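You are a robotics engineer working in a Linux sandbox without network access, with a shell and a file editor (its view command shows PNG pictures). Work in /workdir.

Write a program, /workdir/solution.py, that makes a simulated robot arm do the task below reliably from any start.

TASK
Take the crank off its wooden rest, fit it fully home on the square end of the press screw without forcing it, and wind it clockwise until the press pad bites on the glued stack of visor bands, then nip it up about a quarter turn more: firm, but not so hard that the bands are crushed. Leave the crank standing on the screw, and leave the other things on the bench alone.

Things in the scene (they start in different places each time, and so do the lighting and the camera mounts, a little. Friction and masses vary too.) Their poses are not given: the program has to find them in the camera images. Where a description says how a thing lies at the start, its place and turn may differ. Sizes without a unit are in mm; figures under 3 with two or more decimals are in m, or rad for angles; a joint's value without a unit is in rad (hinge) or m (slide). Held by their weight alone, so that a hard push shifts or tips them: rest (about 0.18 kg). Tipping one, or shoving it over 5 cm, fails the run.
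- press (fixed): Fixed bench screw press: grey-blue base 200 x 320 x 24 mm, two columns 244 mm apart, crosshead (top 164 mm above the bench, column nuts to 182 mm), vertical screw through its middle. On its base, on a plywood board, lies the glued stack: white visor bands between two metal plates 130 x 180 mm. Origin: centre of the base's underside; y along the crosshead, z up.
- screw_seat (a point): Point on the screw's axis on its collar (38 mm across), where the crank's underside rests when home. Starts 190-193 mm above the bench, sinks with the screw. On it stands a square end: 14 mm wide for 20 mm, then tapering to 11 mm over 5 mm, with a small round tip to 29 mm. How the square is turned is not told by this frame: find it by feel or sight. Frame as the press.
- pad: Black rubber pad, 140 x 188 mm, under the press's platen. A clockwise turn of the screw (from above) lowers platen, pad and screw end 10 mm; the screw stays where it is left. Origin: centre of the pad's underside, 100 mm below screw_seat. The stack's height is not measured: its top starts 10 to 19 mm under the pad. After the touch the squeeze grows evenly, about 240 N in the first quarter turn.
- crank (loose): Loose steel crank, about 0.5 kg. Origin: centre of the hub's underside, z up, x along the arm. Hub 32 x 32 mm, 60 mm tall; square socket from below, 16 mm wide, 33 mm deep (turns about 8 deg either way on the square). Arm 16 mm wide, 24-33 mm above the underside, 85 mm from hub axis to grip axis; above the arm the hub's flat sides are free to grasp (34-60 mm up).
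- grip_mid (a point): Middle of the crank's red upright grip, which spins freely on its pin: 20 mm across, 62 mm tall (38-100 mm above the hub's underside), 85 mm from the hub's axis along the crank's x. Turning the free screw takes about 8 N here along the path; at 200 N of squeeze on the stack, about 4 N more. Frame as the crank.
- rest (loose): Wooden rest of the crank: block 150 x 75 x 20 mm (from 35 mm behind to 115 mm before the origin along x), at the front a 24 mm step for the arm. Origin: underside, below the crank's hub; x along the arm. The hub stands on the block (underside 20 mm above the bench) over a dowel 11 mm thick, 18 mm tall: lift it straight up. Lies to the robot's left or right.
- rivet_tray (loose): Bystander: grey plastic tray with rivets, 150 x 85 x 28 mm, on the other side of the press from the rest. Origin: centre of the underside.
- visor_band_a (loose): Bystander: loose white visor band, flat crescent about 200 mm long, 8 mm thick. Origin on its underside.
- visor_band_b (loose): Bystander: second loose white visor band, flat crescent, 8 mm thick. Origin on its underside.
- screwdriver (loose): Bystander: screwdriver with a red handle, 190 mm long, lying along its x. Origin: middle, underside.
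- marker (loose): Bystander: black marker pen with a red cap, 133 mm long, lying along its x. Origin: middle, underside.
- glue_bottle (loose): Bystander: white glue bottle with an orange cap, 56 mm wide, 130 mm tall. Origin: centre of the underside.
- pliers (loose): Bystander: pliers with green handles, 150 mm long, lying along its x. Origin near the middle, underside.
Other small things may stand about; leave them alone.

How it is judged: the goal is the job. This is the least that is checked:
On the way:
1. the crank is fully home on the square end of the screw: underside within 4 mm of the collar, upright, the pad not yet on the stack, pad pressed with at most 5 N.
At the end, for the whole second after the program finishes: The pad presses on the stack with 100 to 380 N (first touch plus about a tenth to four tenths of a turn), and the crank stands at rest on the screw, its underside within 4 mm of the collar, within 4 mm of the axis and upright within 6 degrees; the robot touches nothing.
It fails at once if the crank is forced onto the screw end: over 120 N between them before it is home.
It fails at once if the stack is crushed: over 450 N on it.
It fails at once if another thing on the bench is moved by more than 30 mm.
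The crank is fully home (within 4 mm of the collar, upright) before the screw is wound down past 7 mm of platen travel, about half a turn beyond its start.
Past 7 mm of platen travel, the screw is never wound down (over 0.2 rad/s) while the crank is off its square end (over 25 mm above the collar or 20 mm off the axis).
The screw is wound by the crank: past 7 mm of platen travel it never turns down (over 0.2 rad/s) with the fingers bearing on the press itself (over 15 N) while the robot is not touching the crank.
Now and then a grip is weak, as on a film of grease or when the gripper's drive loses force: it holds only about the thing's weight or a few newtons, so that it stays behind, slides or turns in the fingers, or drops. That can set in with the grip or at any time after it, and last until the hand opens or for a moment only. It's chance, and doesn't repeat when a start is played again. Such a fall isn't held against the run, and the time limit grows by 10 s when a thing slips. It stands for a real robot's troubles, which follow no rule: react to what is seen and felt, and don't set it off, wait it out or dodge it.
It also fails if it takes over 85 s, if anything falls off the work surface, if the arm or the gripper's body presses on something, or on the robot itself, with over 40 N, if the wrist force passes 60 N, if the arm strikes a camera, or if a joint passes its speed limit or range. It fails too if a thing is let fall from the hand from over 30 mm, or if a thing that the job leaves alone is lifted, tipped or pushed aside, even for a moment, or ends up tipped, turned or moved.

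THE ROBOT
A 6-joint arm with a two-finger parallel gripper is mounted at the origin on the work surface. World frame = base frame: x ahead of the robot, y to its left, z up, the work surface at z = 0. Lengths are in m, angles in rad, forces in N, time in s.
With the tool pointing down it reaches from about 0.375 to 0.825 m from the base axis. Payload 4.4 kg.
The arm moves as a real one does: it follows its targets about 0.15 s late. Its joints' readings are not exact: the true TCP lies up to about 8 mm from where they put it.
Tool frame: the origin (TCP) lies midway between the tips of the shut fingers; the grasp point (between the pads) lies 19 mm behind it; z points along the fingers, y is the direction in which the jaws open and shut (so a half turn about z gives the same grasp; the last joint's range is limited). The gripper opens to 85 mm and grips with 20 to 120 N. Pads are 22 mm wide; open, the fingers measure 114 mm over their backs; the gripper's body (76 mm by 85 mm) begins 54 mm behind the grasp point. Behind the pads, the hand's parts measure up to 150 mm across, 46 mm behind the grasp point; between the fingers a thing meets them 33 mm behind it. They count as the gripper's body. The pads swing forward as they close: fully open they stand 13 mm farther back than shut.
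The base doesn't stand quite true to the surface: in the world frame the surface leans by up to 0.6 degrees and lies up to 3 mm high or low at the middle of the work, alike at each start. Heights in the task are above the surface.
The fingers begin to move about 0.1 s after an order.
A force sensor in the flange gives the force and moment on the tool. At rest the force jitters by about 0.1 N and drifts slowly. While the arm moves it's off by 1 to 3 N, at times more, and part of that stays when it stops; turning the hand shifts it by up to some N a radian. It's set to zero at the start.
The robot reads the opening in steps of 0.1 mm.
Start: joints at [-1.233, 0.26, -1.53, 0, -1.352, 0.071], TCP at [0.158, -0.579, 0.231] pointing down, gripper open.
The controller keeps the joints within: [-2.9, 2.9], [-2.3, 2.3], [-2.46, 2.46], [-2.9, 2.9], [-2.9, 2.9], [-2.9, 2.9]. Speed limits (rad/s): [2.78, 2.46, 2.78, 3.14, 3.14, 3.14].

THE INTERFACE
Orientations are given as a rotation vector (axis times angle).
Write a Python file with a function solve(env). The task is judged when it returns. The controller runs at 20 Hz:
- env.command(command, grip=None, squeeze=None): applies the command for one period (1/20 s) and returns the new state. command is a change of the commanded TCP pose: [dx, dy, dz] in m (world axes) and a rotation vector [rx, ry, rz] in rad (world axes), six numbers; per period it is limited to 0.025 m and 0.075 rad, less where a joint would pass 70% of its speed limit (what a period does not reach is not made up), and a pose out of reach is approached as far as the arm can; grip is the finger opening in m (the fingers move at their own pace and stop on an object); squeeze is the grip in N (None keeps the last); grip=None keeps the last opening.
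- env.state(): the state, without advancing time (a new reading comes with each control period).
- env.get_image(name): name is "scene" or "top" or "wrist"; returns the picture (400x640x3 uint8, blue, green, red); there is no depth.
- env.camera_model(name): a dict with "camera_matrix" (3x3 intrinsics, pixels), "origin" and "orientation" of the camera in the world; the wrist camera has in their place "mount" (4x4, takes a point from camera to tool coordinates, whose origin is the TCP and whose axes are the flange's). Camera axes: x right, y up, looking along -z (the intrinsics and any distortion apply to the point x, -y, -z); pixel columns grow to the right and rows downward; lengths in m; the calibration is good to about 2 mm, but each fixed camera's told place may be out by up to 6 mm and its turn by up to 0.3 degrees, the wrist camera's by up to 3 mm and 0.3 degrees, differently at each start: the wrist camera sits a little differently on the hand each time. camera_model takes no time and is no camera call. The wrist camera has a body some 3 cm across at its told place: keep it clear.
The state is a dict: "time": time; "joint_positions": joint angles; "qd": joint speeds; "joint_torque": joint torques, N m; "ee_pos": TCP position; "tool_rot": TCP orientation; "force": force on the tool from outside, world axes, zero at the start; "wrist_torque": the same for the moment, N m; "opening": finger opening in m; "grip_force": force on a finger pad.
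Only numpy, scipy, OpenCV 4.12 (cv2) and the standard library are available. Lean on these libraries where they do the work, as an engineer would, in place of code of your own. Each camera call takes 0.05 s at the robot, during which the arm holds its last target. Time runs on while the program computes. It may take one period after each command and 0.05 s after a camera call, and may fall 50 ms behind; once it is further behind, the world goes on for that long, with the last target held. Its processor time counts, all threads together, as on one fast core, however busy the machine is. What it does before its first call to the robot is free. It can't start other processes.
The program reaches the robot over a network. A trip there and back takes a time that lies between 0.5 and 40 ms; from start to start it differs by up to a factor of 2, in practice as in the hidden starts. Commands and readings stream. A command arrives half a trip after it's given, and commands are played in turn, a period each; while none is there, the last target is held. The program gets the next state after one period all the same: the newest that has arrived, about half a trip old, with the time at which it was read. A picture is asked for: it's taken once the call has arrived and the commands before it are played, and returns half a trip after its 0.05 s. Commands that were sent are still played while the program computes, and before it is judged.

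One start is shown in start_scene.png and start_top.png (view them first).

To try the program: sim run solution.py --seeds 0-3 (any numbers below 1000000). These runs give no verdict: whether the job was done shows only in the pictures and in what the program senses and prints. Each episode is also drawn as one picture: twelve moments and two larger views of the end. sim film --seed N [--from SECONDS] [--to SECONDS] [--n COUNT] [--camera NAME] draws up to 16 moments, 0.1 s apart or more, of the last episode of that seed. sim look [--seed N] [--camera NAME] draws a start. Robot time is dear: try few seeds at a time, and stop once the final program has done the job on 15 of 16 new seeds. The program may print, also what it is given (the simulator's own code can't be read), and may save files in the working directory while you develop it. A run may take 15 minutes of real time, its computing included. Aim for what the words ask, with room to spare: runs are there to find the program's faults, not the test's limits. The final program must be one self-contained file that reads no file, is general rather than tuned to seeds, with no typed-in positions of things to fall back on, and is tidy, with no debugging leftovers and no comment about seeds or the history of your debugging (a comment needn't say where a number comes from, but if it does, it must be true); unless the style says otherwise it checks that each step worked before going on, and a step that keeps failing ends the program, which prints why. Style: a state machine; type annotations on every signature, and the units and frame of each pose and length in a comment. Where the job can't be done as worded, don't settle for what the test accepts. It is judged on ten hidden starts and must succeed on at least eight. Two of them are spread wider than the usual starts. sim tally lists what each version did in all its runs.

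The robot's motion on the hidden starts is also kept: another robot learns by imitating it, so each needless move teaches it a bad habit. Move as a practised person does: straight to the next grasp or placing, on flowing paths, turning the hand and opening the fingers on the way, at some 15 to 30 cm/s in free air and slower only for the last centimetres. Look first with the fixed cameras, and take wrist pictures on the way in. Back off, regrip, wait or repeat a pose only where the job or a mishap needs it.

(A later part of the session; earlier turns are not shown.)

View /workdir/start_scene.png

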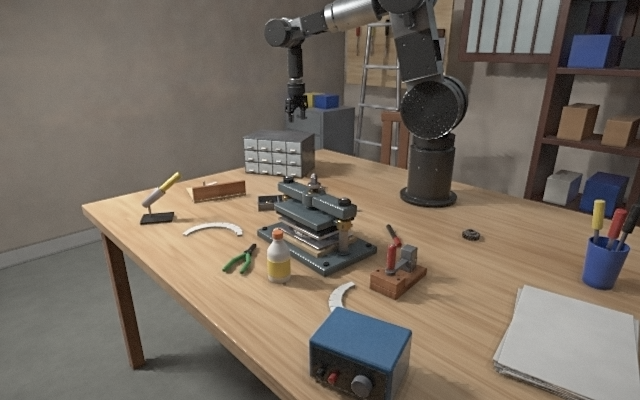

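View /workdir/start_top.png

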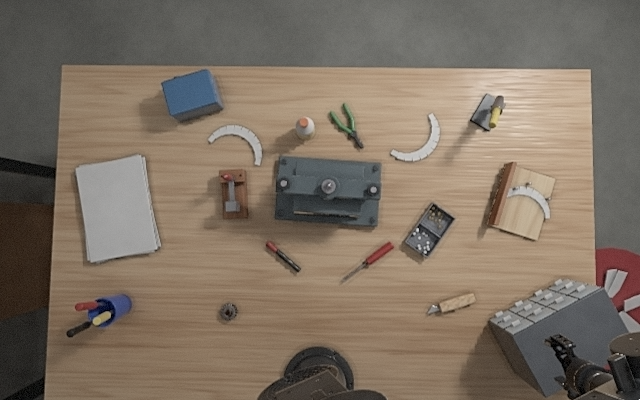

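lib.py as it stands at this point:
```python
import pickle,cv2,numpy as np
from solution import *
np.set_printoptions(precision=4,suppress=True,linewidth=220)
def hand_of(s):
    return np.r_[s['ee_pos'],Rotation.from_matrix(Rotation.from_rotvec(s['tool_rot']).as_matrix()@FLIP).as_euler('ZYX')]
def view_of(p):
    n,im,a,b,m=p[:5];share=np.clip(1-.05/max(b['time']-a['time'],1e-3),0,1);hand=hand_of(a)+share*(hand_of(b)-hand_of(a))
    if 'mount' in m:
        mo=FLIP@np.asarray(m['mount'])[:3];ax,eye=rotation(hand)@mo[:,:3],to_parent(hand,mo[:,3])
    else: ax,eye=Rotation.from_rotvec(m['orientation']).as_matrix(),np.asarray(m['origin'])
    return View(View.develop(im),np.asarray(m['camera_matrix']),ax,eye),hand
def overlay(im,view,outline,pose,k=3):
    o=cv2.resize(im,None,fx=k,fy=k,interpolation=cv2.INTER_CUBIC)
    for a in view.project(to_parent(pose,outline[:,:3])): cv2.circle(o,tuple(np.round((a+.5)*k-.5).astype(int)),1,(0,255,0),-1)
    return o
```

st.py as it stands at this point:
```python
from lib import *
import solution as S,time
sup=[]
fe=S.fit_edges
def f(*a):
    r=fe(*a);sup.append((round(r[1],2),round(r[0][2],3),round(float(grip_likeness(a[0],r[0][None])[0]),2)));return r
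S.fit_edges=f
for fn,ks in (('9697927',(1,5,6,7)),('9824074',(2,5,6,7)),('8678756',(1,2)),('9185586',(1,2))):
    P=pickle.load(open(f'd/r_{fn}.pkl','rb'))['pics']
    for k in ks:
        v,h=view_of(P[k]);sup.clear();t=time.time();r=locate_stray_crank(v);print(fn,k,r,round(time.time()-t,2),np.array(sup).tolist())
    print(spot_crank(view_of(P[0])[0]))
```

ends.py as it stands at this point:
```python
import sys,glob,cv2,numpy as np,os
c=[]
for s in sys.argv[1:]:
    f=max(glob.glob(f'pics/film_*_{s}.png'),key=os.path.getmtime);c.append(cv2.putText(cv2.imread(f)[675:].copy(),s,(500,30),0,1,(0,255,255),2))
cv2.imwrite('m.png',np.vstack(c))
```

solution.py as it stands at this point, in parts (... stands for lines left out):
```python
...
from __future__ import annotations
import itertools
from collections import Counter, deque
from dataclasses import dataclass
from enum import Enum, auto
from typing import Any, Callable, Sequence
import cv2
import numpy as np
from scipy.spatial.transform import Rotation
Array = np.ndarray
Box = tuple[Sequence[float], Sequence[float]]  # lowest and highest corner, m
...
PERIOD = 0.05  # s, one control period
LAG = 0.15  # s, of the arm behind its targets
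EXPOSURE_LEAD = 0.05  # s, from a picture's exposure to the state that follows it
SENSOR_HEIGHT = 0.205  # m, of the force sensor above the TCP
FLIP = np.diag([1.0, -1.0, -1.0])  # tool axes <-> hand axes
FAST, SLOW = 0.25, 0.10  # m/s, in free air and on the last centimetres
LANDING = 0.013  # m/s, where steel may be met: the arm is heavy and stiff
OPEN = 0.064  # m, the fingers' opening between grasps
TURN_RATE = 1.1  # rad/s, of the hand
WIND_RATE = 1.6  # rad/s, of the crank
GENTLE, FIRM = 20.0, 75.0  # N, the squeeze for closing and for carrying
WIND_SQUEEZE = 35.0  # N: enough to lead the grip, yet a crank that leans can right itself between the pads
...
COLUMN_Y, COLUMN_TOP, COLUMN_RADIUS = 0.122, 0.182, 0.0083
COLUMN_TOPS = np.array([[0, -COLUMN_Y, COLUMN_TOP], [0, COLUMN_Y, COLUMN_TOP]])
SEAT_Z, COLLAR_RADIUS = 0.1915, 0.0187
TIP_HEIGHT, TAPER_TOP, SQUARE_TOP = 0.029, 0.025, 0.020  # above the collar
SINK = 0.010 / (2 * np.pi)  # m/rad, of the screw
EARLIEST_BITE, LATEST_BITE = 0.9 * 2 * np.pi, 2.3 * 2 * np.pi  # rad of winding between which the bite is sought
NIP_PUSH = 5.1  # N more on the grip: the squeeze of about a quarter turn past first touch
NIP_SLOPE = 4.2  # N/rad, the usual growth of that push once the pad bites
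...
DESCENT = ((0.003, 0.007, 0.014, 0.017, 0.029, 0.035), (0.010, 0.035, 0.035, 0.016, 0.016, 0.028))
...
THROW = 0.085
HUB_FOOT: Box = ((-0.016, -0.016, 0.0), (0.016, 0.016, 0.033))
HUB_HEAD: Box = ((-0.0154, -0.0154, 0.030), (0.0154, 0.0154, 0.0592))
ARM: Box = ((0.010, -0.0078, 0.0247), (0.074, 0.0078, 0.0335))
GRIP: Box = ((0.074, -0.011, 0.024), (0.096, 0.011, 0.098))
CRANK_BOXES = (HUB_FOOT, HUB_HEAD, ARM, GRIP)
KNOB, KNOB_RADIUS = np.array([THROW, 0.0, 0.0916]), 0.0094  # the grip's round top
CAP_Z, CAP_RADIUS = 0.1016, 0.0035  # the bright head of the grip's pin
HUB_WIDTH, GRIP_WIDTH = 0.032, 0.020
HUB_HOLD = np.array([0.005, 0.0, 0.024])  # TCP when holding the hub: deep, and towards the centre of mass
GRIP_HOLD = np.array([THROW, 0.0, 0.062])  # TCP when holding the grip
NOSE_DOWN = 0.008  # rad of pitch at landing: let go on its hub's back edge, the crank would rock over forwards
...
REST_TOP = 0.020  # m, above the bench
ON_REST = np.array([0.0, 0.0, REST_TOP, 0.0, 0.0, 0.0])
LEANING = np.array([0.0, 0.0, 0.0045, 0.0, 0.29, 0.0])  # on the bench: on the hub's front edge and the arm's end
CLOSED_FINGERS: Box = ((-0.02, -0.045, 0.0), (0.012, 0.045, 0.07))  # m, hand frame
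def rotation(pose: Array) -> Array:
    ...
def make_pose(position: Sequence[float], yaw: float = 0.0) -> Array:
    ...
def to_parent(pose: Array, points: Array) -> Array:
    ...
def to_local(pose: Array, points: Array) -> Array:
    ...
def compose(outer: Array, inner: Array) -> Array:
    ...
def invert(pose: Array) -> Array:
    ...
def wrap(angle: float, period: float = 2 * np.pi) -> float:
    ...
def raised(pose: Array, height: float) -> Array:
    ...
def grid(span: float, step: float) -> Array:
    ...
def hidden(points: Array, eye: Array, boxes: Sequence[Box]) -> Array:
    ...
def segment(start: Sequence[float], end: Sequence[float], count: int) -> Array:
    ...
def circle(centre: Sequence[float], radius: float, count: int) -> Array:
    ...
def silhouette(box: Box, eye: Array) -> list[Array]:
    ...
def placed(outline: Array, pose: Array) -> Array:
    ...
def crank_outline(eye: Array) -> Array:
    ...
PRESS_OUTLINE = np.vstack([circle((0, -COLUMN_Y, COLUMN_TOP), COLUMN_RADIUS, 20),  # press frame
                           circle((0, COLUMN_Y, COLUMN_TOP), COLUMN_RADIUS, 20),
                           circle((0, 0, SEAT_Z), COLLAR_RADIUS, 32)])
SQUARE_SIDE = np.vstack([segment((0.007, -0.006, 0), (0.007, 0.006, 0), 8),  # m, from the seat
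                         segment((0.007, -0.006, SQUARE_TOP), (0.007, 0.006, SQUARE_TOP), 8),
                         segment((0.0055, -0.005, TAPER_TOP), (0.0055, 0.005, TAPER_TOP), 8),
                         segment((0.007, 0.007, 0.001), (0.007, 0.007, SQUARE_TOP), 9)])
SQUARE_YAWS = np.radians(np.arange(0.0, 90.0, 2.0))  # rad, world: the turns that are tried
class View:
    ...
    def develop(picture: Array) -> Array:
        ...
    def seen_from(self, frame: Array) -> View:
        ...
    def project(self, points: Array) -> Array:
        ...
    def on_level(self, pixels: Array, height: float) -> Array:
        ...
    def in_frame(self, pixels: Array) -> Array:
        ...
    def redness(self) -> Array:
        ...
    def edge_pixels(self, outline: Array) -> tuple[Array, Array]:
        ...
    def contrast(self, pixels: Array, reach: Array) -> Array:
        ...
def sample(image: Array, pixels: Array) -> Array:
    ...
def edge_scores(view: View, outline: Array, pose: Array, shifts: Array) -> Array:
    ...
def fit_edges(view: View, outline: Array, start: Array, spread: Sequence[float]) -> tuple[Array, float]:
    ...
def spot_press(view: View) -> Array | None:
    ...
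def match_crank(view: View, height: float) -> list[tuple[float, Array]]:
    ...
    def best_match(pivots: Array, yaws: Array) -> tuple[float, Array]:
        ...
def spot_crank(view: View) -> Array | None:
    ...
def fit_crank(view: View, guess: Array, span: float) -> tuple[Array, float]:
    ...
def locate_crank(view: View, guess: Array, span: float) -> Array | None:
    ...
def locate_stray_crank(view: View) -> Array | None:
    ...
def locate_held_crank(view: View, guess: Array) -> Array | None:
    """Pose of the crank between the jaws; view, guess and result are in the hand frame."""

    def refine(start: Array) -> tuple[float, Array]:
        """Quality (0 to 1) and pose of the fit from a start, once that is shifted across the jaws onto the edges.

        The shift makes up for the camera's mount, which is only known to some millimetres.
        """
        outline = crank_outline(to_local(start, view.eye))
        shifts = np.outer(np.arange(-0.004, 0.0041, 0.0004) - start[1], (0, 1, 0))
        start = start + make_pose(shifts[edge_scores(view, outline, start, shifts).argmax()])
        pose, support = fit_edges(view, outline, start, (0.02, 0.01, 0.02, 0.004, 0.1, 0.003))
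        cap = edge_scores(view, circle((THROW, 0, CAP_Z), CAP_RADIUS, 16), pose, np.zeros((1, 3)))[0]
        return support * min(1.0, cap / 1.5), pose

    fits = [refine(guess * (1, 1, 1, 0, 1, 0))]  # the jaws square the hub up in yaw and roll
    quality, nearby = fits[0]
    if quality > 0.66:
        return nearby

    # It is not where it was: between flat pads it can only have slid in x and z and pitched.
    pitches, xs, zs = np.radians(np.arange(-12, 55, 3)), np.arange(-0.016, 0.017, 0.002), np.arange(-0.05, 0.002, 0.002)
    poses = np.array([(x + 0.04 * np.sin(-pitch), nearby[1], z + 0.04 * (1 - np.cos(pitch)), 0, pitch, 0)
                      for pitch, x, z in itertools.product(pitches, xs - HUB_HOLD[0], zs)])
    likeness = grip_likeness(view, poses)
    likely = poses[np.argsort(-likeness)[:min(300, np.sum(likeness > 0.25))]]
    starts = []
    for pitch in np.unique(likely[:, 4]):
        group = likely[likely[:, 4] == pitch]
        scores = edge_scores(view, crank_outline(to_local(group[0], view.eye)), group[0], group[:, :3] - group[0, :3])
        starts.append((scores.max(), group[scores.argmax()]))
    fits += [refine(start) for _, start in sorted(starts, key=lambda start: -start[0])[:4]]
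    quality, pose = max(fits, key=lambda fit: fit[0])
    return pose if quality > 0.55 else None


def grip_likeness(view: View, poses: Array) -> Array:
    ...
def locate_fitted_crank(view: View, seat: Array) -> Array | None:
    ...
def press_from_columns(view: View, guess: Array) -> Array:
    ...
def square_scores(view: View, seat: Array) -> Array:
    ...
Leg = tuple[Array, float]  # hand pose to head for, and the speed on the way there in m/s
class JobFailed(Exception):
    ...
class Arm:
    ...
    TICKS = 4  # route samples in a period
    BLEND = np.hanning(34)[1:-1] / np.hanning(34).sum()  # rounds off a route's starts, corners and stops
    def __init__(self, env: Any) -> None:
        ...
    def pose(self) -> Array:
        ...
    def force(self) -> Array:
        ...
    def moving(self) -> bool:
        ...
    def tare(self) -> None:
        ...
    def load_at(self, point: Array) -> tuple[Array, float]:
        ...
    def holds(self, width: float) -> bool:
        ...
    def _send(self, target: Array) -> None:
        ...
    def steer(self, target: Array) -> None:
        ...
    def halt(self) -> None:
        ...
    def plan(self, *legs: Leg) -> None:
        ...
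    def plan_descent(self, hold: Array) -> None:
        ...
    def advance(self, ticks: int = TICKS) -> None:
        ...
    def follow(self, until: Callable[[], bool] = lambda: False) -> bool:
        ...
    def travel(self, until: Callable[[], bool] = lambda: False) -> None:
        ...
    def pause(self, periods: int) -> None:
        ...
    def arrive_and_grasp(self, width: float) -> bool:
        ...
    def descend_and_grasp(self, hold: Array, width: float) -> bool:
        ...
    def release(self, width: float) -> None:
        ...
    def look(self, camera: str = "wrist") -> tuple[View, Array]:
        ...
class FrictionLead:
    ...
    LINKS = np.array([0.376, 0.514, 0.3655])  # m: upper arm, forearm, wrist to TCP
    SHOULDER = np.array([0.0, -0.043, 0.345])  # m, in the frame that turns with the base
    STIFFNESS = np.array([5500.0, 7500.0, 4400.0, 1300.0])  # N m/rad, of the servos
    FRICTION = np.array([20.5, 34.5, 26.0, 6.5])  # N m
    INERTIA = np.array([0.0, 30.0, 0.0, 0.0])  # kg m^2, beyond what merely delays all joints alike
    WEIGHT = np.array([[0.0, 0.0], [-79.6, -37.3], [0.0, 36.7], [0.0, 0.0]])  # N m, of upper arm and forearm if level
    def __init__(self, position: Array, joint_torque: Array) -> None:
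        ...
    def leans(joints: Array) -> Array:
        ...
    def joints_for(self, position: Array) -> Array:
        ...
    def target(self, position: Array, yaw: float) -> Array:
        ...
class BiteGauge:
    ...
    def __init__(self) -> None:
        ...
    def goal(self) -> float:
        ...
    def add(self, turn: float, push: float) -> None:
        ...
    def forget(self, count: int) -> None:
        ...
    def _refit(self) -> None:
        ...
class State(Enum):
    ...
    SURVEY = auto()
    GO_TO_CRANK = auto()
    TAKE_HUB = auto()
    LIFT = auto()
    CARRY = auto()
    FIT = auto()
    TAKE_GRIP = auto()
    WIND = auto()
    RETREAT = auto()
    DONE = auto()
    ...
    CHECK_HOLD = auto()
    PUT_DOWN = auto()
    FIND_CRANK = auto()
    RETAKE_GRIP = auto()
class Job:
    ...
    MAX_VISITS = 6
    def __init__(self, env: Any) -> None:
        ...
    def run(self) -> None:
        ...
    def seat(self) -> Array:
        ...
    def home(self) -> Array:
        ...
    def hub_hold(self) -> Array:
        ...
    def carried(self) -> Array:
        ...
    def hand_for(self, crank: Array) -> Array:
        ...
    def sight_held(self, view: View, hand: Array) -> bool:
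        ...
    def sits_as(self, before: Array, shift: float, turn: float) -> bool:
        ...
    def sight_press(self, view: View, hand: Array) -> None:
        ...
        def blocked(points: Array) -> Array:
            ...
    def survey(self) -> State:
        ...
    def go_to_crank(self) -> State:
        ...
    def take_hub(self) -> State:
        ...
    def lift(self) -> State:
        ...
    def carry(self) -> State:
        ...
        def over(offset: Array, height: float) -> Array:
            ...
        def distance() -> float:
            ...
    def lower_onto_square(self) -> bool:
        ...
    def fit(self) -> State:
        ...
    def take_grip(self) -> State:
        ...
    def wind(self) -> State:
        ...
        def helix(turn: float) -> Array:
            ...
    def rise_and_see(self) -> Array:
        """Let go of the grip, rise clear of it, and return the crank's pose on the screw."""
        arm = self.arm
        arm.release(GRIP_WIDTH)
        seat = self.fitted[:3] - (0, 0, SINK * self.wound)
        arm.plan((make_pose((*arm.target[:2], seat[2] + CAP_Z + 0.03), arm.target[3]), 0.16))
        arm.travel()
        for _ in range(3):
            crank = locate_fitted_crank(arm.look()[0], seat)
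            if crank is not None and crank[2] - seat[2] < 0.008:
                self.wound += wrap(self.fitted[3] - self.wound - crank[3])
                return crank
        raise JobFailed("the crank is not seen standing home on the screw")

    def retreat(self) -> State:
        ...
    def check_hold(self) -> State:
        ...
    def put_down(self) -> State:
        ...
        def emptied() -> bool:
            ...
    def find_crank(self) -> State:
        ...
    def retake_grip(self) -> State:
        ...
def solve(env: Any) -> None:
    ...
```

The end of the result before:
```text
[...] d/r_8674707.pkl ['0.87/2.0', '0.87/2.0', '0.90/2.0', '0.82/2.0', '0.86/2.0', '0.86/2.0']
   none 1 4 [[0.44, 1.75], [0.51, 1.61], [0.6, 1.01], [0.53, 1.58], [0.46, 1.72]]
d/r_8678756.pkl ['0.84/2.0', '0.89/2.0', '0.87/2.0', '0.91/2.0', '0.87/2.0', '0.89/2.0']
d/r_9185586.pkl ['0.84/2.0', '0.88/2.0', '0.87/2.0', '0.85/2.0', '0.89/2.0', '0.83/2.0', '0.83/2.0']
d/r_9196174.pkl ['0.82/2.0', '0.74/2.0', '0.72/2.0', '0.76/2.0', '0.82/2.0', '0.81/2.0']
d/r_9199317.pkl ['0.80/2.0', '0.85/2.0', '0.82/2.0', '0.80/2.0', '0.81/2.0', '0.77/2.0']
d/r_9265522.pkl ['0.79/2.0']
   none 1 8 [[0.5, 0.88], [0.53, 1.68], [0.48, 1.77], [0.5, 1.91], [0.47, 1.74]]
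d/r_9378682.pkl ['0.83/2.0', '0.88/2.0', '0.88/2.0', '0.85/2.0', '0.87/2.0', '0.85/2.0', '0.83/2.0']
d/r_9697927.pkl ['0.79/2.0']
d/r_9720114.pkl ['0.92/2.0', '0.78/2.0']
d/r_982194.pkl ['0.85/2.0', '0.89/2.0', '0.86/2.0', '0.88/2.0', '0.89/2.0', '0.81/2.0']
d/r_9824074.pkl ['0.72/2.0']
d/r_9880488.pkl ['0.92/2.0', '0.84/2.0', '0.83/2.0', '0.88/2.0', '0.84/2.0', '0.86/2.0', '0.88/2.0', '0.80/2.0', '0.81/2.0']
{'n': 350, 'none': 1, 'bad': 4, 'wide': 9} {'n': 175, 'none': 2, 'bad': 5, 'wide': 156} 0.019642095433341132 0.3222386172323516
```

```bash
cd /workdir && sed -i 's/(0.02, 0.01, 0.02, 0.004, 0.1, 0.003))/(0.02, 0.01, 0.02, 0.007, 0.1, 0.005))/; s/if quality > 0.66:/if quality > 0.63:/' solution.py && python3 ht.py | grep -v "^d/r_[789]" | cut -c1-200; python3 - <<'E'
from lib import *
import solution as S,glob
sup=[];fe=S.fit_edges
def f(*a):
    r=fe(*a);sup.append(round(r[1],2));return r
S.fit_edges=f
for fn in ['982194','851816','404519','9196174','9880488','1151769','1287579','1402472','1504235','1567782']:
    D=pickle.load(open(f'd/r_{fn}.pkl','rb'));J=D['job'];v,h=view_of(D['pics'][-1]);o=[]
    for c in (J['fitted'][:3],to_parent(J['press'],(0,0,SEAT_Z))):
        seat=c-(0,0,SINK*J['wound']);sup.clear();r=locate_fitted_crank(v,seat);o.append((np.round(1e3*(r[:3]-seat),1).tolist(),[float(x) for x in sup]))
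    print(fn,o)
E
```

```text
d/r_1151769.pkl ['0.87/2.0', '0.90/2.0', '0.90/2.0', '0.85/2.0', '0.88/2.0', '0.81/2.0']
d/r_1205079.pkl ['0.85/2.0', '0.80/2.0', '0.80/2.0', '0.80/2.0', '0.82/2.0']
d/r_1287579.pkl ['0.91/2.0', '0.79/2.0', '0.79/2.0', '0.80/2.0', '0.82/2.0', '0.80/2.0']
   none 1 14 [[0.47, 1.05], [0.56, 1.34], [0.51, 2.0], [0.55, 1.32], [0.58, 1.19]]
d/r_1402472.pkl ['0.91/2.0', '0.84/2.0', '0.82/2.0', '0.83/2.0', '0.88/2.0', 'None', '0.65/2.0', '0.59/2.0*']
d/r_1504235.pkl ['0.74/2.0', '0.81/2.0', '0.80/2.0', '0.80/2.0', '0.76/2.0', '0.74/2.0']
   bad 1 3 [ 0.0047 -0.0018 -0.0086  0.0101 -0.0564 -0.0013] [[0.46, 0.66], [0.69, 2.0], [0.66, 2.0], [0.59, 1.54], [0.64, 1.91]]
d/r_1567782.pkl ['0.76/2.0', '0.84/2.0', '0.79/2.0', '0.82/2.0', '0.76/2.0', '0.72/2.0']
   bad 1 3 [ 0.0026 -0.0001 -0.0027 -0.0008 -0.0266 -0.0002] [[0.52, 0.71], [0.65, 2.0], [0.68, 2.0], [0.57, 2.0], [0.62, 2.0]]
d/r_1941447.pkl ['0.69/2.0', '0.79/2.0', '0.72/2.0', '0.83/2.0', '0.85/2.0', '0.82/2.0']
d/r_404519.pkl ['0.75/2.0', '0.84/2.0', '0.76/2.0', '0.79/2.0', '0.73/2.0', '0.70/2.0', '0.80/2.0']
   bad 1 8 [-0.003   0.0002  0.0038 -0.0001  0.0321 -0.0011] [[0.63, 2.0]]
   bad 1 4 [-0.0052 -0.0024 -0.0078 -0.0025  0.0436  0.003 ] [[0.43, 1.83], [0.56, 1.52], [0.59, 0.98], [0.41, 1.92], [0.49, 1.26]]
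   none 1 8 [[0.55, 0.93], [0.52, 1.71], [0.47, 1.85], [0.57, 1.39], [0.57, 1.01]]
{'n': 350, 'none': 0, 'bad': 0, 'wide': 6} {'n': 175, 'none': 2, 'bad': 4, 'wide': 156} 0.020484690495430603 0.325259526570638
982194 [([1.5, -1.2, -0.4], [0.74]), ([-0.5, 0.9, 1.1], [0.75])]
851816 [([0.7, 1.9, -2.1], [0.88, 0.33]), ([-0.2, -0.3, -1.4], [0.85, 0.33])]
404519 [([0.5, 2.0, -2.0], [0.88, 0.33]), ([-0.2, -0.3, -1.5], [0.87, 0.37])]
9196174 [([-0.3, 0.3, 0.3], [0.6]), ([-0.3, -0.5, -0.1], [0.59])]
9880488 [([-1.1, -1.6, -1.0], [0.7]), ([-0.3, -0.1, -0.6], [0.69])]
1151769 [([0.9, 0.2, 0.6], [0.89]), ([-0.6, 1.3, 1.0], [0.87])]
1287579 [([-1.9, 2.5, -1.4], [0.6, 0.36]), ([-0.4, -0.2, -0.3], [0.69, 0.39])]
1402472 [([1.6, 2.1, -0.5], [0.7]), ([-0.3, 0.5, -0.6], [0.71])]
1504235 [([-1.4, -0.4, -1.3], [0.81]), ([-0.4, -1.1, -0.4], [0.82])]
1567782 [([-0.0, -1.4, 0.1], [0.72]), ([1.1, -1.5, 1.1], [0.77])]
```

```bash
cd /workdir && python3 - <<'E'
s=open('solution.py').read()
o='        seat = self.fitted[:3] - (0, 0, SINK * self.wound)\n'
assert o in s
s=s.replace(o,'        seat = self.seat - (0, 0, SINK * self.wound)  # m, world\n')
open('solution.py','w').write(s)
E
awk 'length>120' solution.py; cat > run.sh <<'E'
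#!/bin/bash
sim run solution.py --seeds $1 | grep -v drawn | sed 's/peaks (forces.*limit)//' | tr -s ' ' | tr '\n' ' ' | sed 's/seed /\nseed /g'; echo; sim tally | tail -1
E
chmod +x run.sh; ./run.sh 24,40-44
```

```text

seed 24: ran (24.72 s, 0.06 s of it while the program computed)  : {'wrist_N': 25.14, 'joint_speed': 0.4}  printed:  0.0 s SURVEY  0.1 s GO_TO_CRANK  4.7 s TAKE_HUB  6.2 s LIFT  7.0 s CARRY  10.1 s FIT  12.4 s TAKE_GRIP  14.1 s WIND  22.3 s RETREAT  Done after 1.90 turns: the nip added 5.0 N at the grip 
seed 40: ran (21.82 s, 0.07 s of it while the program computed)  : {'wrist_N': 24.92, 'joint_speed': 0.21}  printed:  0.0 s SURVEY  0.1 s GO_TO_CRANK  1.9 s TAKE_HUB  3.5 s LIFT  4.3 s CARRY  7.6 s FIT  10.2 s TAKE_GRIP  11.8 s WIND  19.4 s RETREAT  Done after 1.71 turns: the nip added 5.0 N at the grip 
seed 41: ran (22.02 s, 0.14 s of it while the program computed)  : {'wrist_N': 19.12, 'joint_speed': 0.26}  printed:  0.0 s SURVEY  0.1 s GO_TO_CRANK  2.4 s TAKE_HUB  4.0 s LIFT  4.8 s CARRY  7.7 s FIT  10.0 s TAKE_GRIP  11.7 s WIND  19.6 s RETREAT  Done after 1.82 turns: the nip added 4.8 N at the grip 
seed 42: ran (25.16 s, 0.06 s of it while the program computed)  : {'wrist_N': 21.44, 'joint_speed': 0.29}  printed:  0.0 s SURVEY  0.1 s GO_TO_CRANK  2.4 s TAKE_HUB  4.1 s LIFT  4.8 s CHECK_HOLD  5.3 s FIND_CRANK  5.8 s TAKE_HUB  7.3 s LIFT  8.1 s CARRY  11.0 s FIT  13.5 s TAKE_GRIP  15.1 s WIND  22.7 s RETREAT  Done after 1.74 turns: the nip added 5.0 N at the grip 
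seed 43: ran (24.42 s, 0.05 s of it while the program computed)  : {'wrist_N': 23.23, 'joint_speed': 0.37}  printed:  0.0 s SURVEY  0.1 s GO_TO_CRANK  5.0 s TAKE_HUB  6.6 s LIFT  7.3 s CARRY  10.1 s FIT  12.5 s TAKE_GRIP  14.2 s WIND  22.0 s RETREAT  Done after 1.80 turns: the nip added 4.8 N at the grip 
seed 44: ran (22.09 s, 0.05 s of it while the program computed)  : {'wrist_N': 24.44, 'joint_speed': 0.42}  printed:  0.0 s SURVEY  0.1 s GO_TO_CRANK  2.6 s TAKE_HUB  4.2 s LIFT  5.0 s CARRY  7.8 s FIT  10.1 s TAKE_GRIP  11.8 s WIND  19.7 s RETREAT  Done after 1.85 turns: the nip added 5.0 N at the grip 6 run 
version 26, solution.py as it stands: 6 runs, on seeds 24,40-44; peak wrist force 25 N, highest fall 0 mm, largest shift of a thing to be left alone 4 mm
```

```bash
cd /workdir && sim film --seed 42 --from 3.9 --to 8.3 --n 12 --camera wrist; cp $(ls -t pics/part_*_42.png | head -1) m2.png; ./run.sh 45-50
```

View /workdir/m2.png

```text
picture: /workdir/pics/part_8_42.png

seed 45: ran (21.5 s, 0.1 s of it while the program computed)  : {'wrist_N': 27.01, 'joint_speed': 0.32}  printed:  0.0 s SURVEY  0.1 s GO_TO_CRANK  2.3 s TAKE_HUB  3.9 s LIFT  4.7 s CARRY  8.0 s FIT  10.5 s TAKE_GRIP  12.2 s WIND  19.1 s RETREAT  Done after 1.60 turns: the nip added 5.0 N at the grip 
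seed 46: ran (26.15 s, 0.06 s of it while the program computed)  : {'wrist_N': 22.87, 'joint_speed': 0.45}  printed:  0.0 s SURVEY  0.1 s GO_TO_CRANK  4.8 s TAKE_HUB  6.3 s LIFT  7.1 s CHECK_HOLD  7.6 s FIND_CRANK  8.1 s TAKE_HUB  9.6 s LIFT  10.3 s CARRY  13.4 s FIT  15.9 s TAKE_GRIP  17.5 s WIND  23.7 s RETREAT  Done after 1.38 turns: the nip added 4.9 N at the grip 
seed 47: ran (23.12 s, 0.09 s of it while the program computed)  : {'wrist_N': 23.11, 'joint_speed': 0.31}  printed:  0.0 s SURVEY  0.1 s GO_TO_CRANK  4.5 s TAKE_HUB  6.1 s LIFT  6.9 s CARRY  9.8 s FIT  12.1 s TAKE_GRIP  13.8 s WIND  20.7 s RETREAT  Done after 1.58 turns: the nip added 4.8 N at the grip 
seed 48: ran (22.65 s, 0.07 s of it while the program computed)  : {'wrist_N': 30.9, 'joint_speed': 0.22}  printed:  0.0 s SURVEY  0.1 s GO_TO_CRANK  1.7 s TAKE_HUB  3.3 s LIFT  4.1 s CARRY  7.5 s FIT  9.9 s TAKE_GRIP  11.6 s WIND  20.2 s RETREAT  Done after 2.01 turns: the nip added 4.7 N at the grip 
seed 49: ran (22.72 s)  : {'wrist_N': 22.43, 'joint_speed': 0.37}  printed:  0.0 s SURVEY  0.1 s GO_TO_CRANK  2.3 s TAKE_HUB  3.9 s LIFT  4.7 s CARRY  8.1 s FIT  10.5 s TAKE_GRIP  12.2 s WIND  20.3 s RETREAT  Done after 1.88 turns: the nip added 5.2 N at the grip 
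seed 50: ran (21.84 s)  : {'wrist_N': 14.0, 'joint_speed': 0.22}  printed:  0.0 s SURVEY  0.1 s GO_TO_CRANK  1.5 s TAKE_HUB  3.1 s LIFT  3.9 s CARRY  7.1 s FIT  9.5 s TAKE_GRIP  11.2 s WIND  19.4 s RETREAT  Done after 1.91 turns: the nip added 5.0 N at the grip 6 run 
version 26, solution.py as it stands: 12 runs, on seeds 24,40-50; peak wrist force 31 N, highest fall 0 mm, largest shift of a thing to be left alone 4 mm
```

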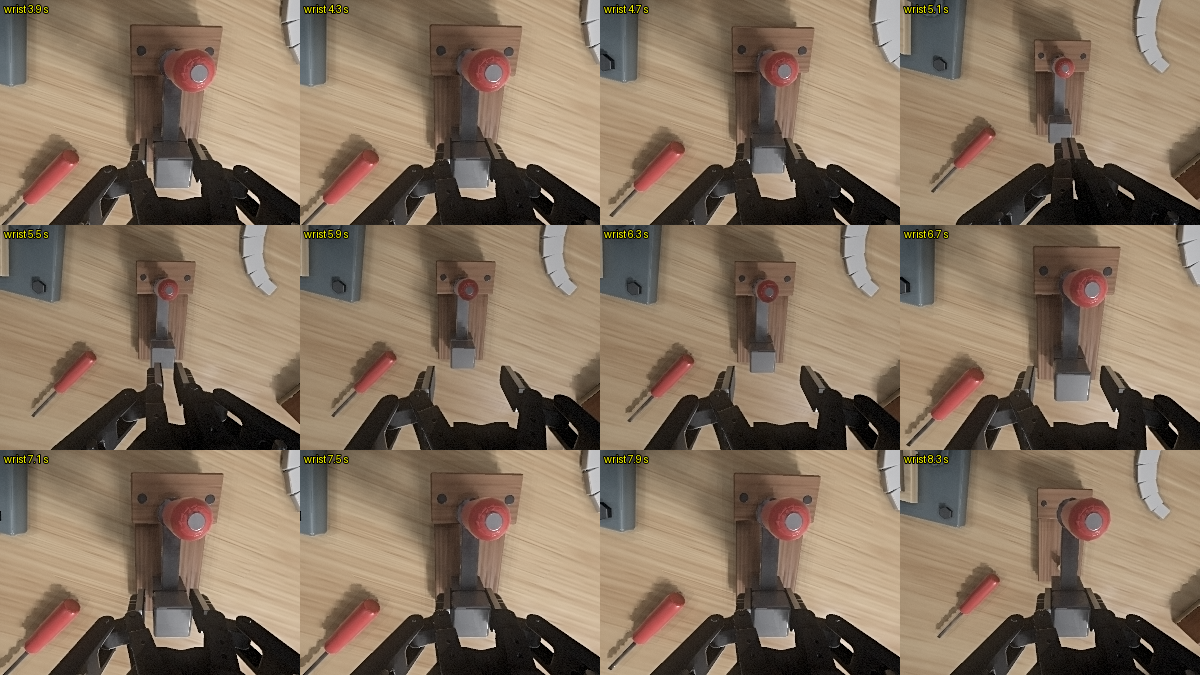

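```bash
cd /workdir && ./run.sh 51-55; sim film --seed 46 --from 6.2 --to 10.4 --n 8 --camera wrist; cp $(ls -t pics/part_*_46.png | head -1) m2.png; python3 - <<'E'
import glob,cv2,numpy as np,os
c=[]
for s in range(40,56):
    f=max(glob.glob(f'pics/film_*_{s}.png'),key=os.path.getmtime);c.append(cv2.putText(cv2.resize(cv2.imread(f)[675:,:600],(480,360),interpolation=cv2.INTER_AREA),str(s),(400,30),0,1,(0,255,255),2))
cv2.imwrite('m.png',np.vstack([np.hstack(c[i:i+4]) for i in range(0,16,4)]))
E
```

View /workdir/m.png

View /workdir/m2.png

```text

seed 51: ran (22.97 s, 0.06 s of it while the program computed)  : {'wrist_N': 21.95, 'joint_speed': 0.45}  printed:  0.0 s SURVEY  0.1 s GO_TO_CRANK  4.7 s TAKE_HUB  6.2 s LIFT  7.0 s CARRY  10.0 s FIT  12.4 s TAKE_GRIP  14.1 s WIND  20.5 s RETREAT  Done after 1.46 turns: the nip added 5.0 N at the grip 
seed 52: ran (20.08 s, 0.07 s of it while the program computed)  : {'wrist_N': 18.58, 'joint_speed': 0.25}  printed:  0.0 s SURVEY  0.1 s GO_TO_CRANK  1.5 s TAKE_HUB  3.1 s LIFT  3.8 s CARRY  6.7 s FIT  8.8 s TAKE_GRIP  10.4 s WIND  17.7 s RETREAT  Done after 1.68 turns: the nip added 5.2 N at the grip 
seed 53: ran (23.02 s, 0.09 s of it while the program computed)  : {'wrist_N': 18.77, 'joint_speed': 0.19}  printed:  0.0 s SURVEY  0.1 s GO_TO_CRANK  4.4 s TAKE_HUB  6.0 s LIFT  6.7 s CARRY  9.5 s FIT  11.8 s TAKE_GRIP  13.5 s WIND  20.6 s RETREAT  Done after 1.64 turns: the nip added 5.0 N at the grip 
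seed 54: ran (24.61 s, 0.14 s of it while the program computed)  : {'wrist_N': 17.53, 'joint_speed': 0.2}  printed:  0.0 s SURVEY  0.1 s GO_TO_CRANK  4.7 s TAKE_HUB  6.3 s LIFT  7.0 s CARRY  9.8 s FIT  12.0 s TAKE_GRIP  13.7 s WIND  22.2 s RETREAT  Done after 1.99 turns: the nip added 4.8 N at the grip 
seed 55: ran (20.33 s, 0.06 s of it while the program computed)  : {'wrist_N': 28.33, 'joint_speed': 0.39}  printed:  0.0 s SURVEY  0.1 s GO_TO_CRANK  2.1 s TAKE_HUB  3.8 s LIFT  4.6 s CARRY  7.6 s FIT  10.1 s TAKE_GRIP  11.8 s WIND  17.9 s RETREAT  Done after 1.41 turns: the nip added 5.0 N at the grip 5 run 
version 26, solution.py as it stands: 17 runs, on seeds 24,40-55; peak wrist force 31 N, highest fall 0 mm, largest shift of a thing to be left alone 4 mm
picture: /workdir/pics/part_9_46.png
```

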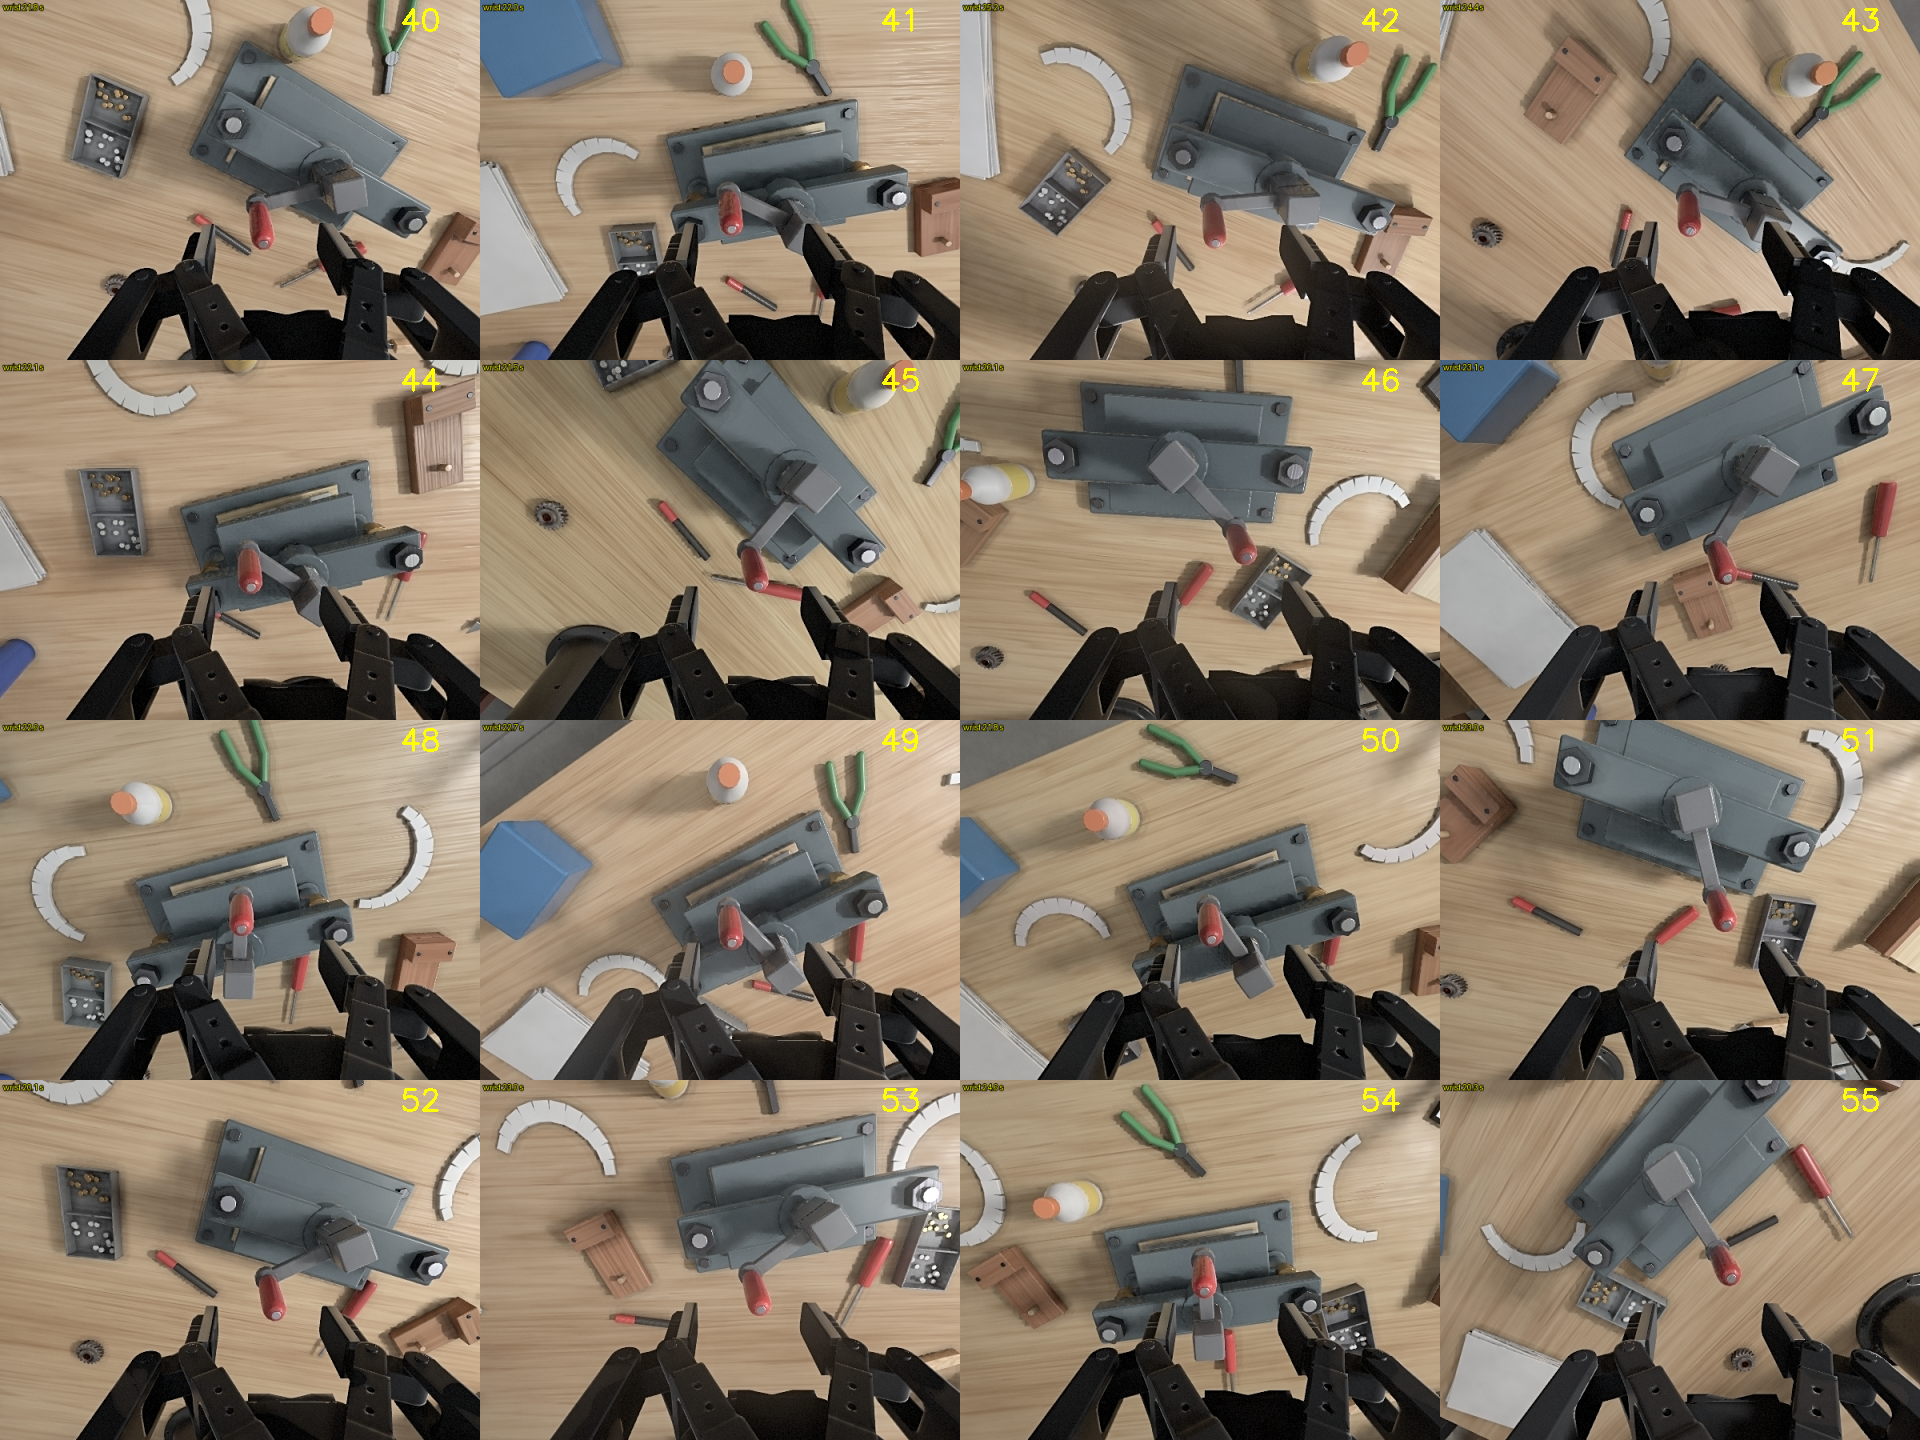

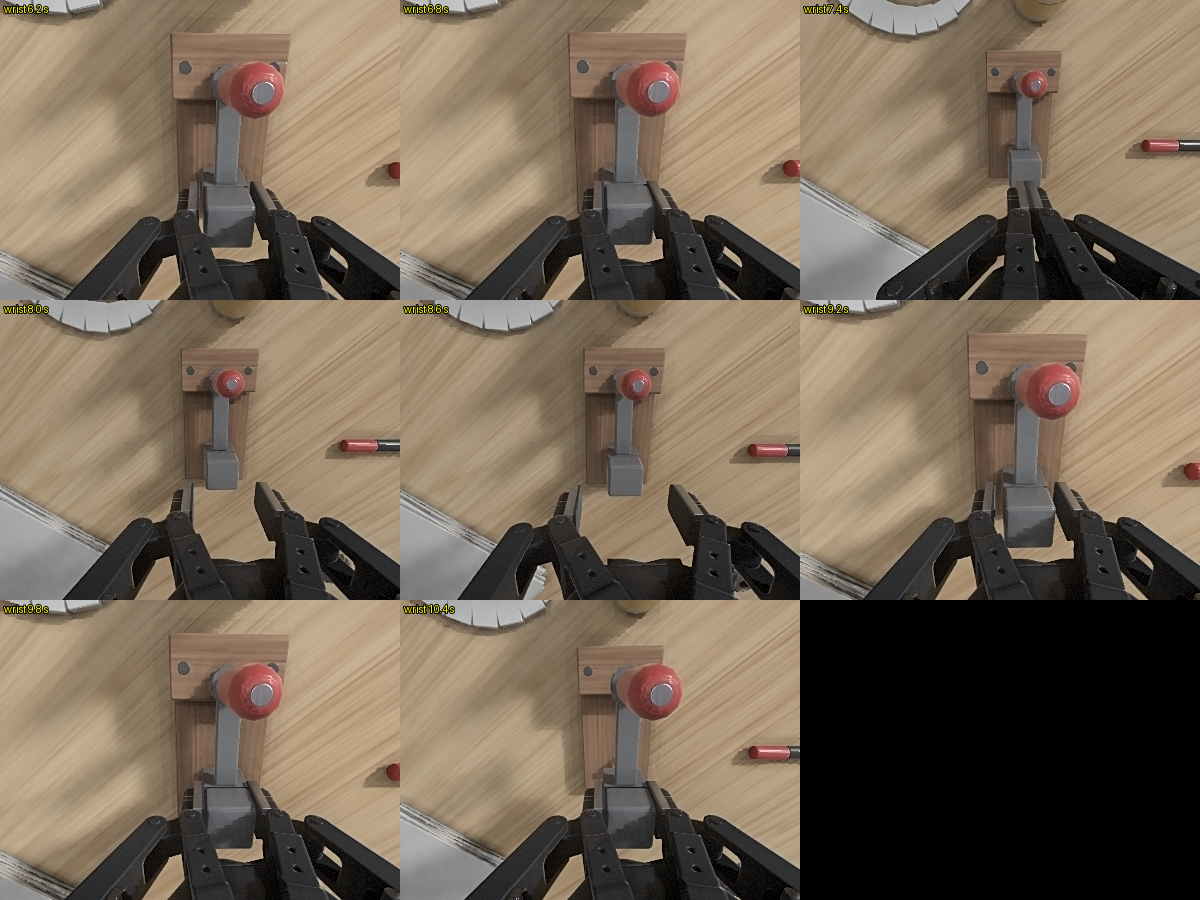

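```bash
cd /workdir && grep -niE "seed|debug|DBG|open\(|pickle|TODO" solution.py; grep -n "^import\|^from\|print(" solution.py; wc -l solution.py; sim tally | tail -14
```

```text
8:from __future__ import annotations
10:import itertools
11:from collections import Counter, deque
12:from dataclasses import dataclass
13:from enum import Enum, auto
14:from typing import Any, Callable, Sequence
16:import cv2
17:import numpy as np
18:from scipy.spatial.transform import Rotation
792:            print(f"{self.arm.state['time']:5.1f} s  {state.name}")
864:            print(f"The top camera does not show the {'press' if press is None else 'crank'}")
963:            print("The wrist camera does not show the screw's square end")
1105:        print(f"Done after {self.wound / (2 * np.pi):.2f} turns: the nip added {self.gauge.rise:.1f} N at the grip")
1198:        print(f"Stopped: {reason}")
1198 solution.py
versions 1-14: 24 runs
version 15, dev.py: 1 runs, on seeds 10; peak wrist force 55 N, highest fall 126 mm, largest shift of a thing to be left alone 2 mm
version 16, dev.py: 1 runs, on seeds 10; peak wrist force 32 N, highest fall 0 mm, largest shift of a thing to be left alone 2 mm
version 17, dev.py: 1 runs, on seeds 11; peak wrist force 48 N, highest fall 0 mm, largest shift of a thing to be left alone 0 mm
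version 18, dev.py: 1 runs, on seeds 11; peak wrist force 18 N, highest fall 0 mm, largest shift of a thing to be left alone 0 mm
version 19, dev.py: 1 runs, on seeds 12; peak wrist force 34 N, highest fall 0 mm, largest shift of a thing to be left alone 0 mm
version 20, dev.py: 1 runs, on seeds 12; peak wrist force 41 N, highest fall 0 mm, largest shift of a thing to be left alone 0 mm
version 21, dev.py: 1 runs, on seeds 13; peak wrist force 27 N, highest fall 9 mm, largest shift of a thing to be left alone 5 mm
version 22, dev.py: 1 runs, on seeds 14; peak wrist force 45 N, highest fall 0 mm, largest shift of a thing to be left alone 2 mm
version 23, dev.py: 1 runs, on seeds 14; peak wrist force 23 N, highest fall 0 mm, largest shift of a thing to be left alone 2 mm
version 24, solution.py: 16 runs, on seeds 20-35; peak wrist force 33 N, highest fall 6 mm, largest shift of a thing to be left alone 3 mm
version 25, dev.py: 1 runs, on seeds 24; peak wrist force 10 N, highest fall 0 mm, largest shift of a thing to be left alone 0 mm
version 26, solution.py as it stands: 17 runs, on seeds 24,40-55; peak wrist force 31 N, highest fall 0 mm, largest shift of a thing to be left alone 4 mm
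```

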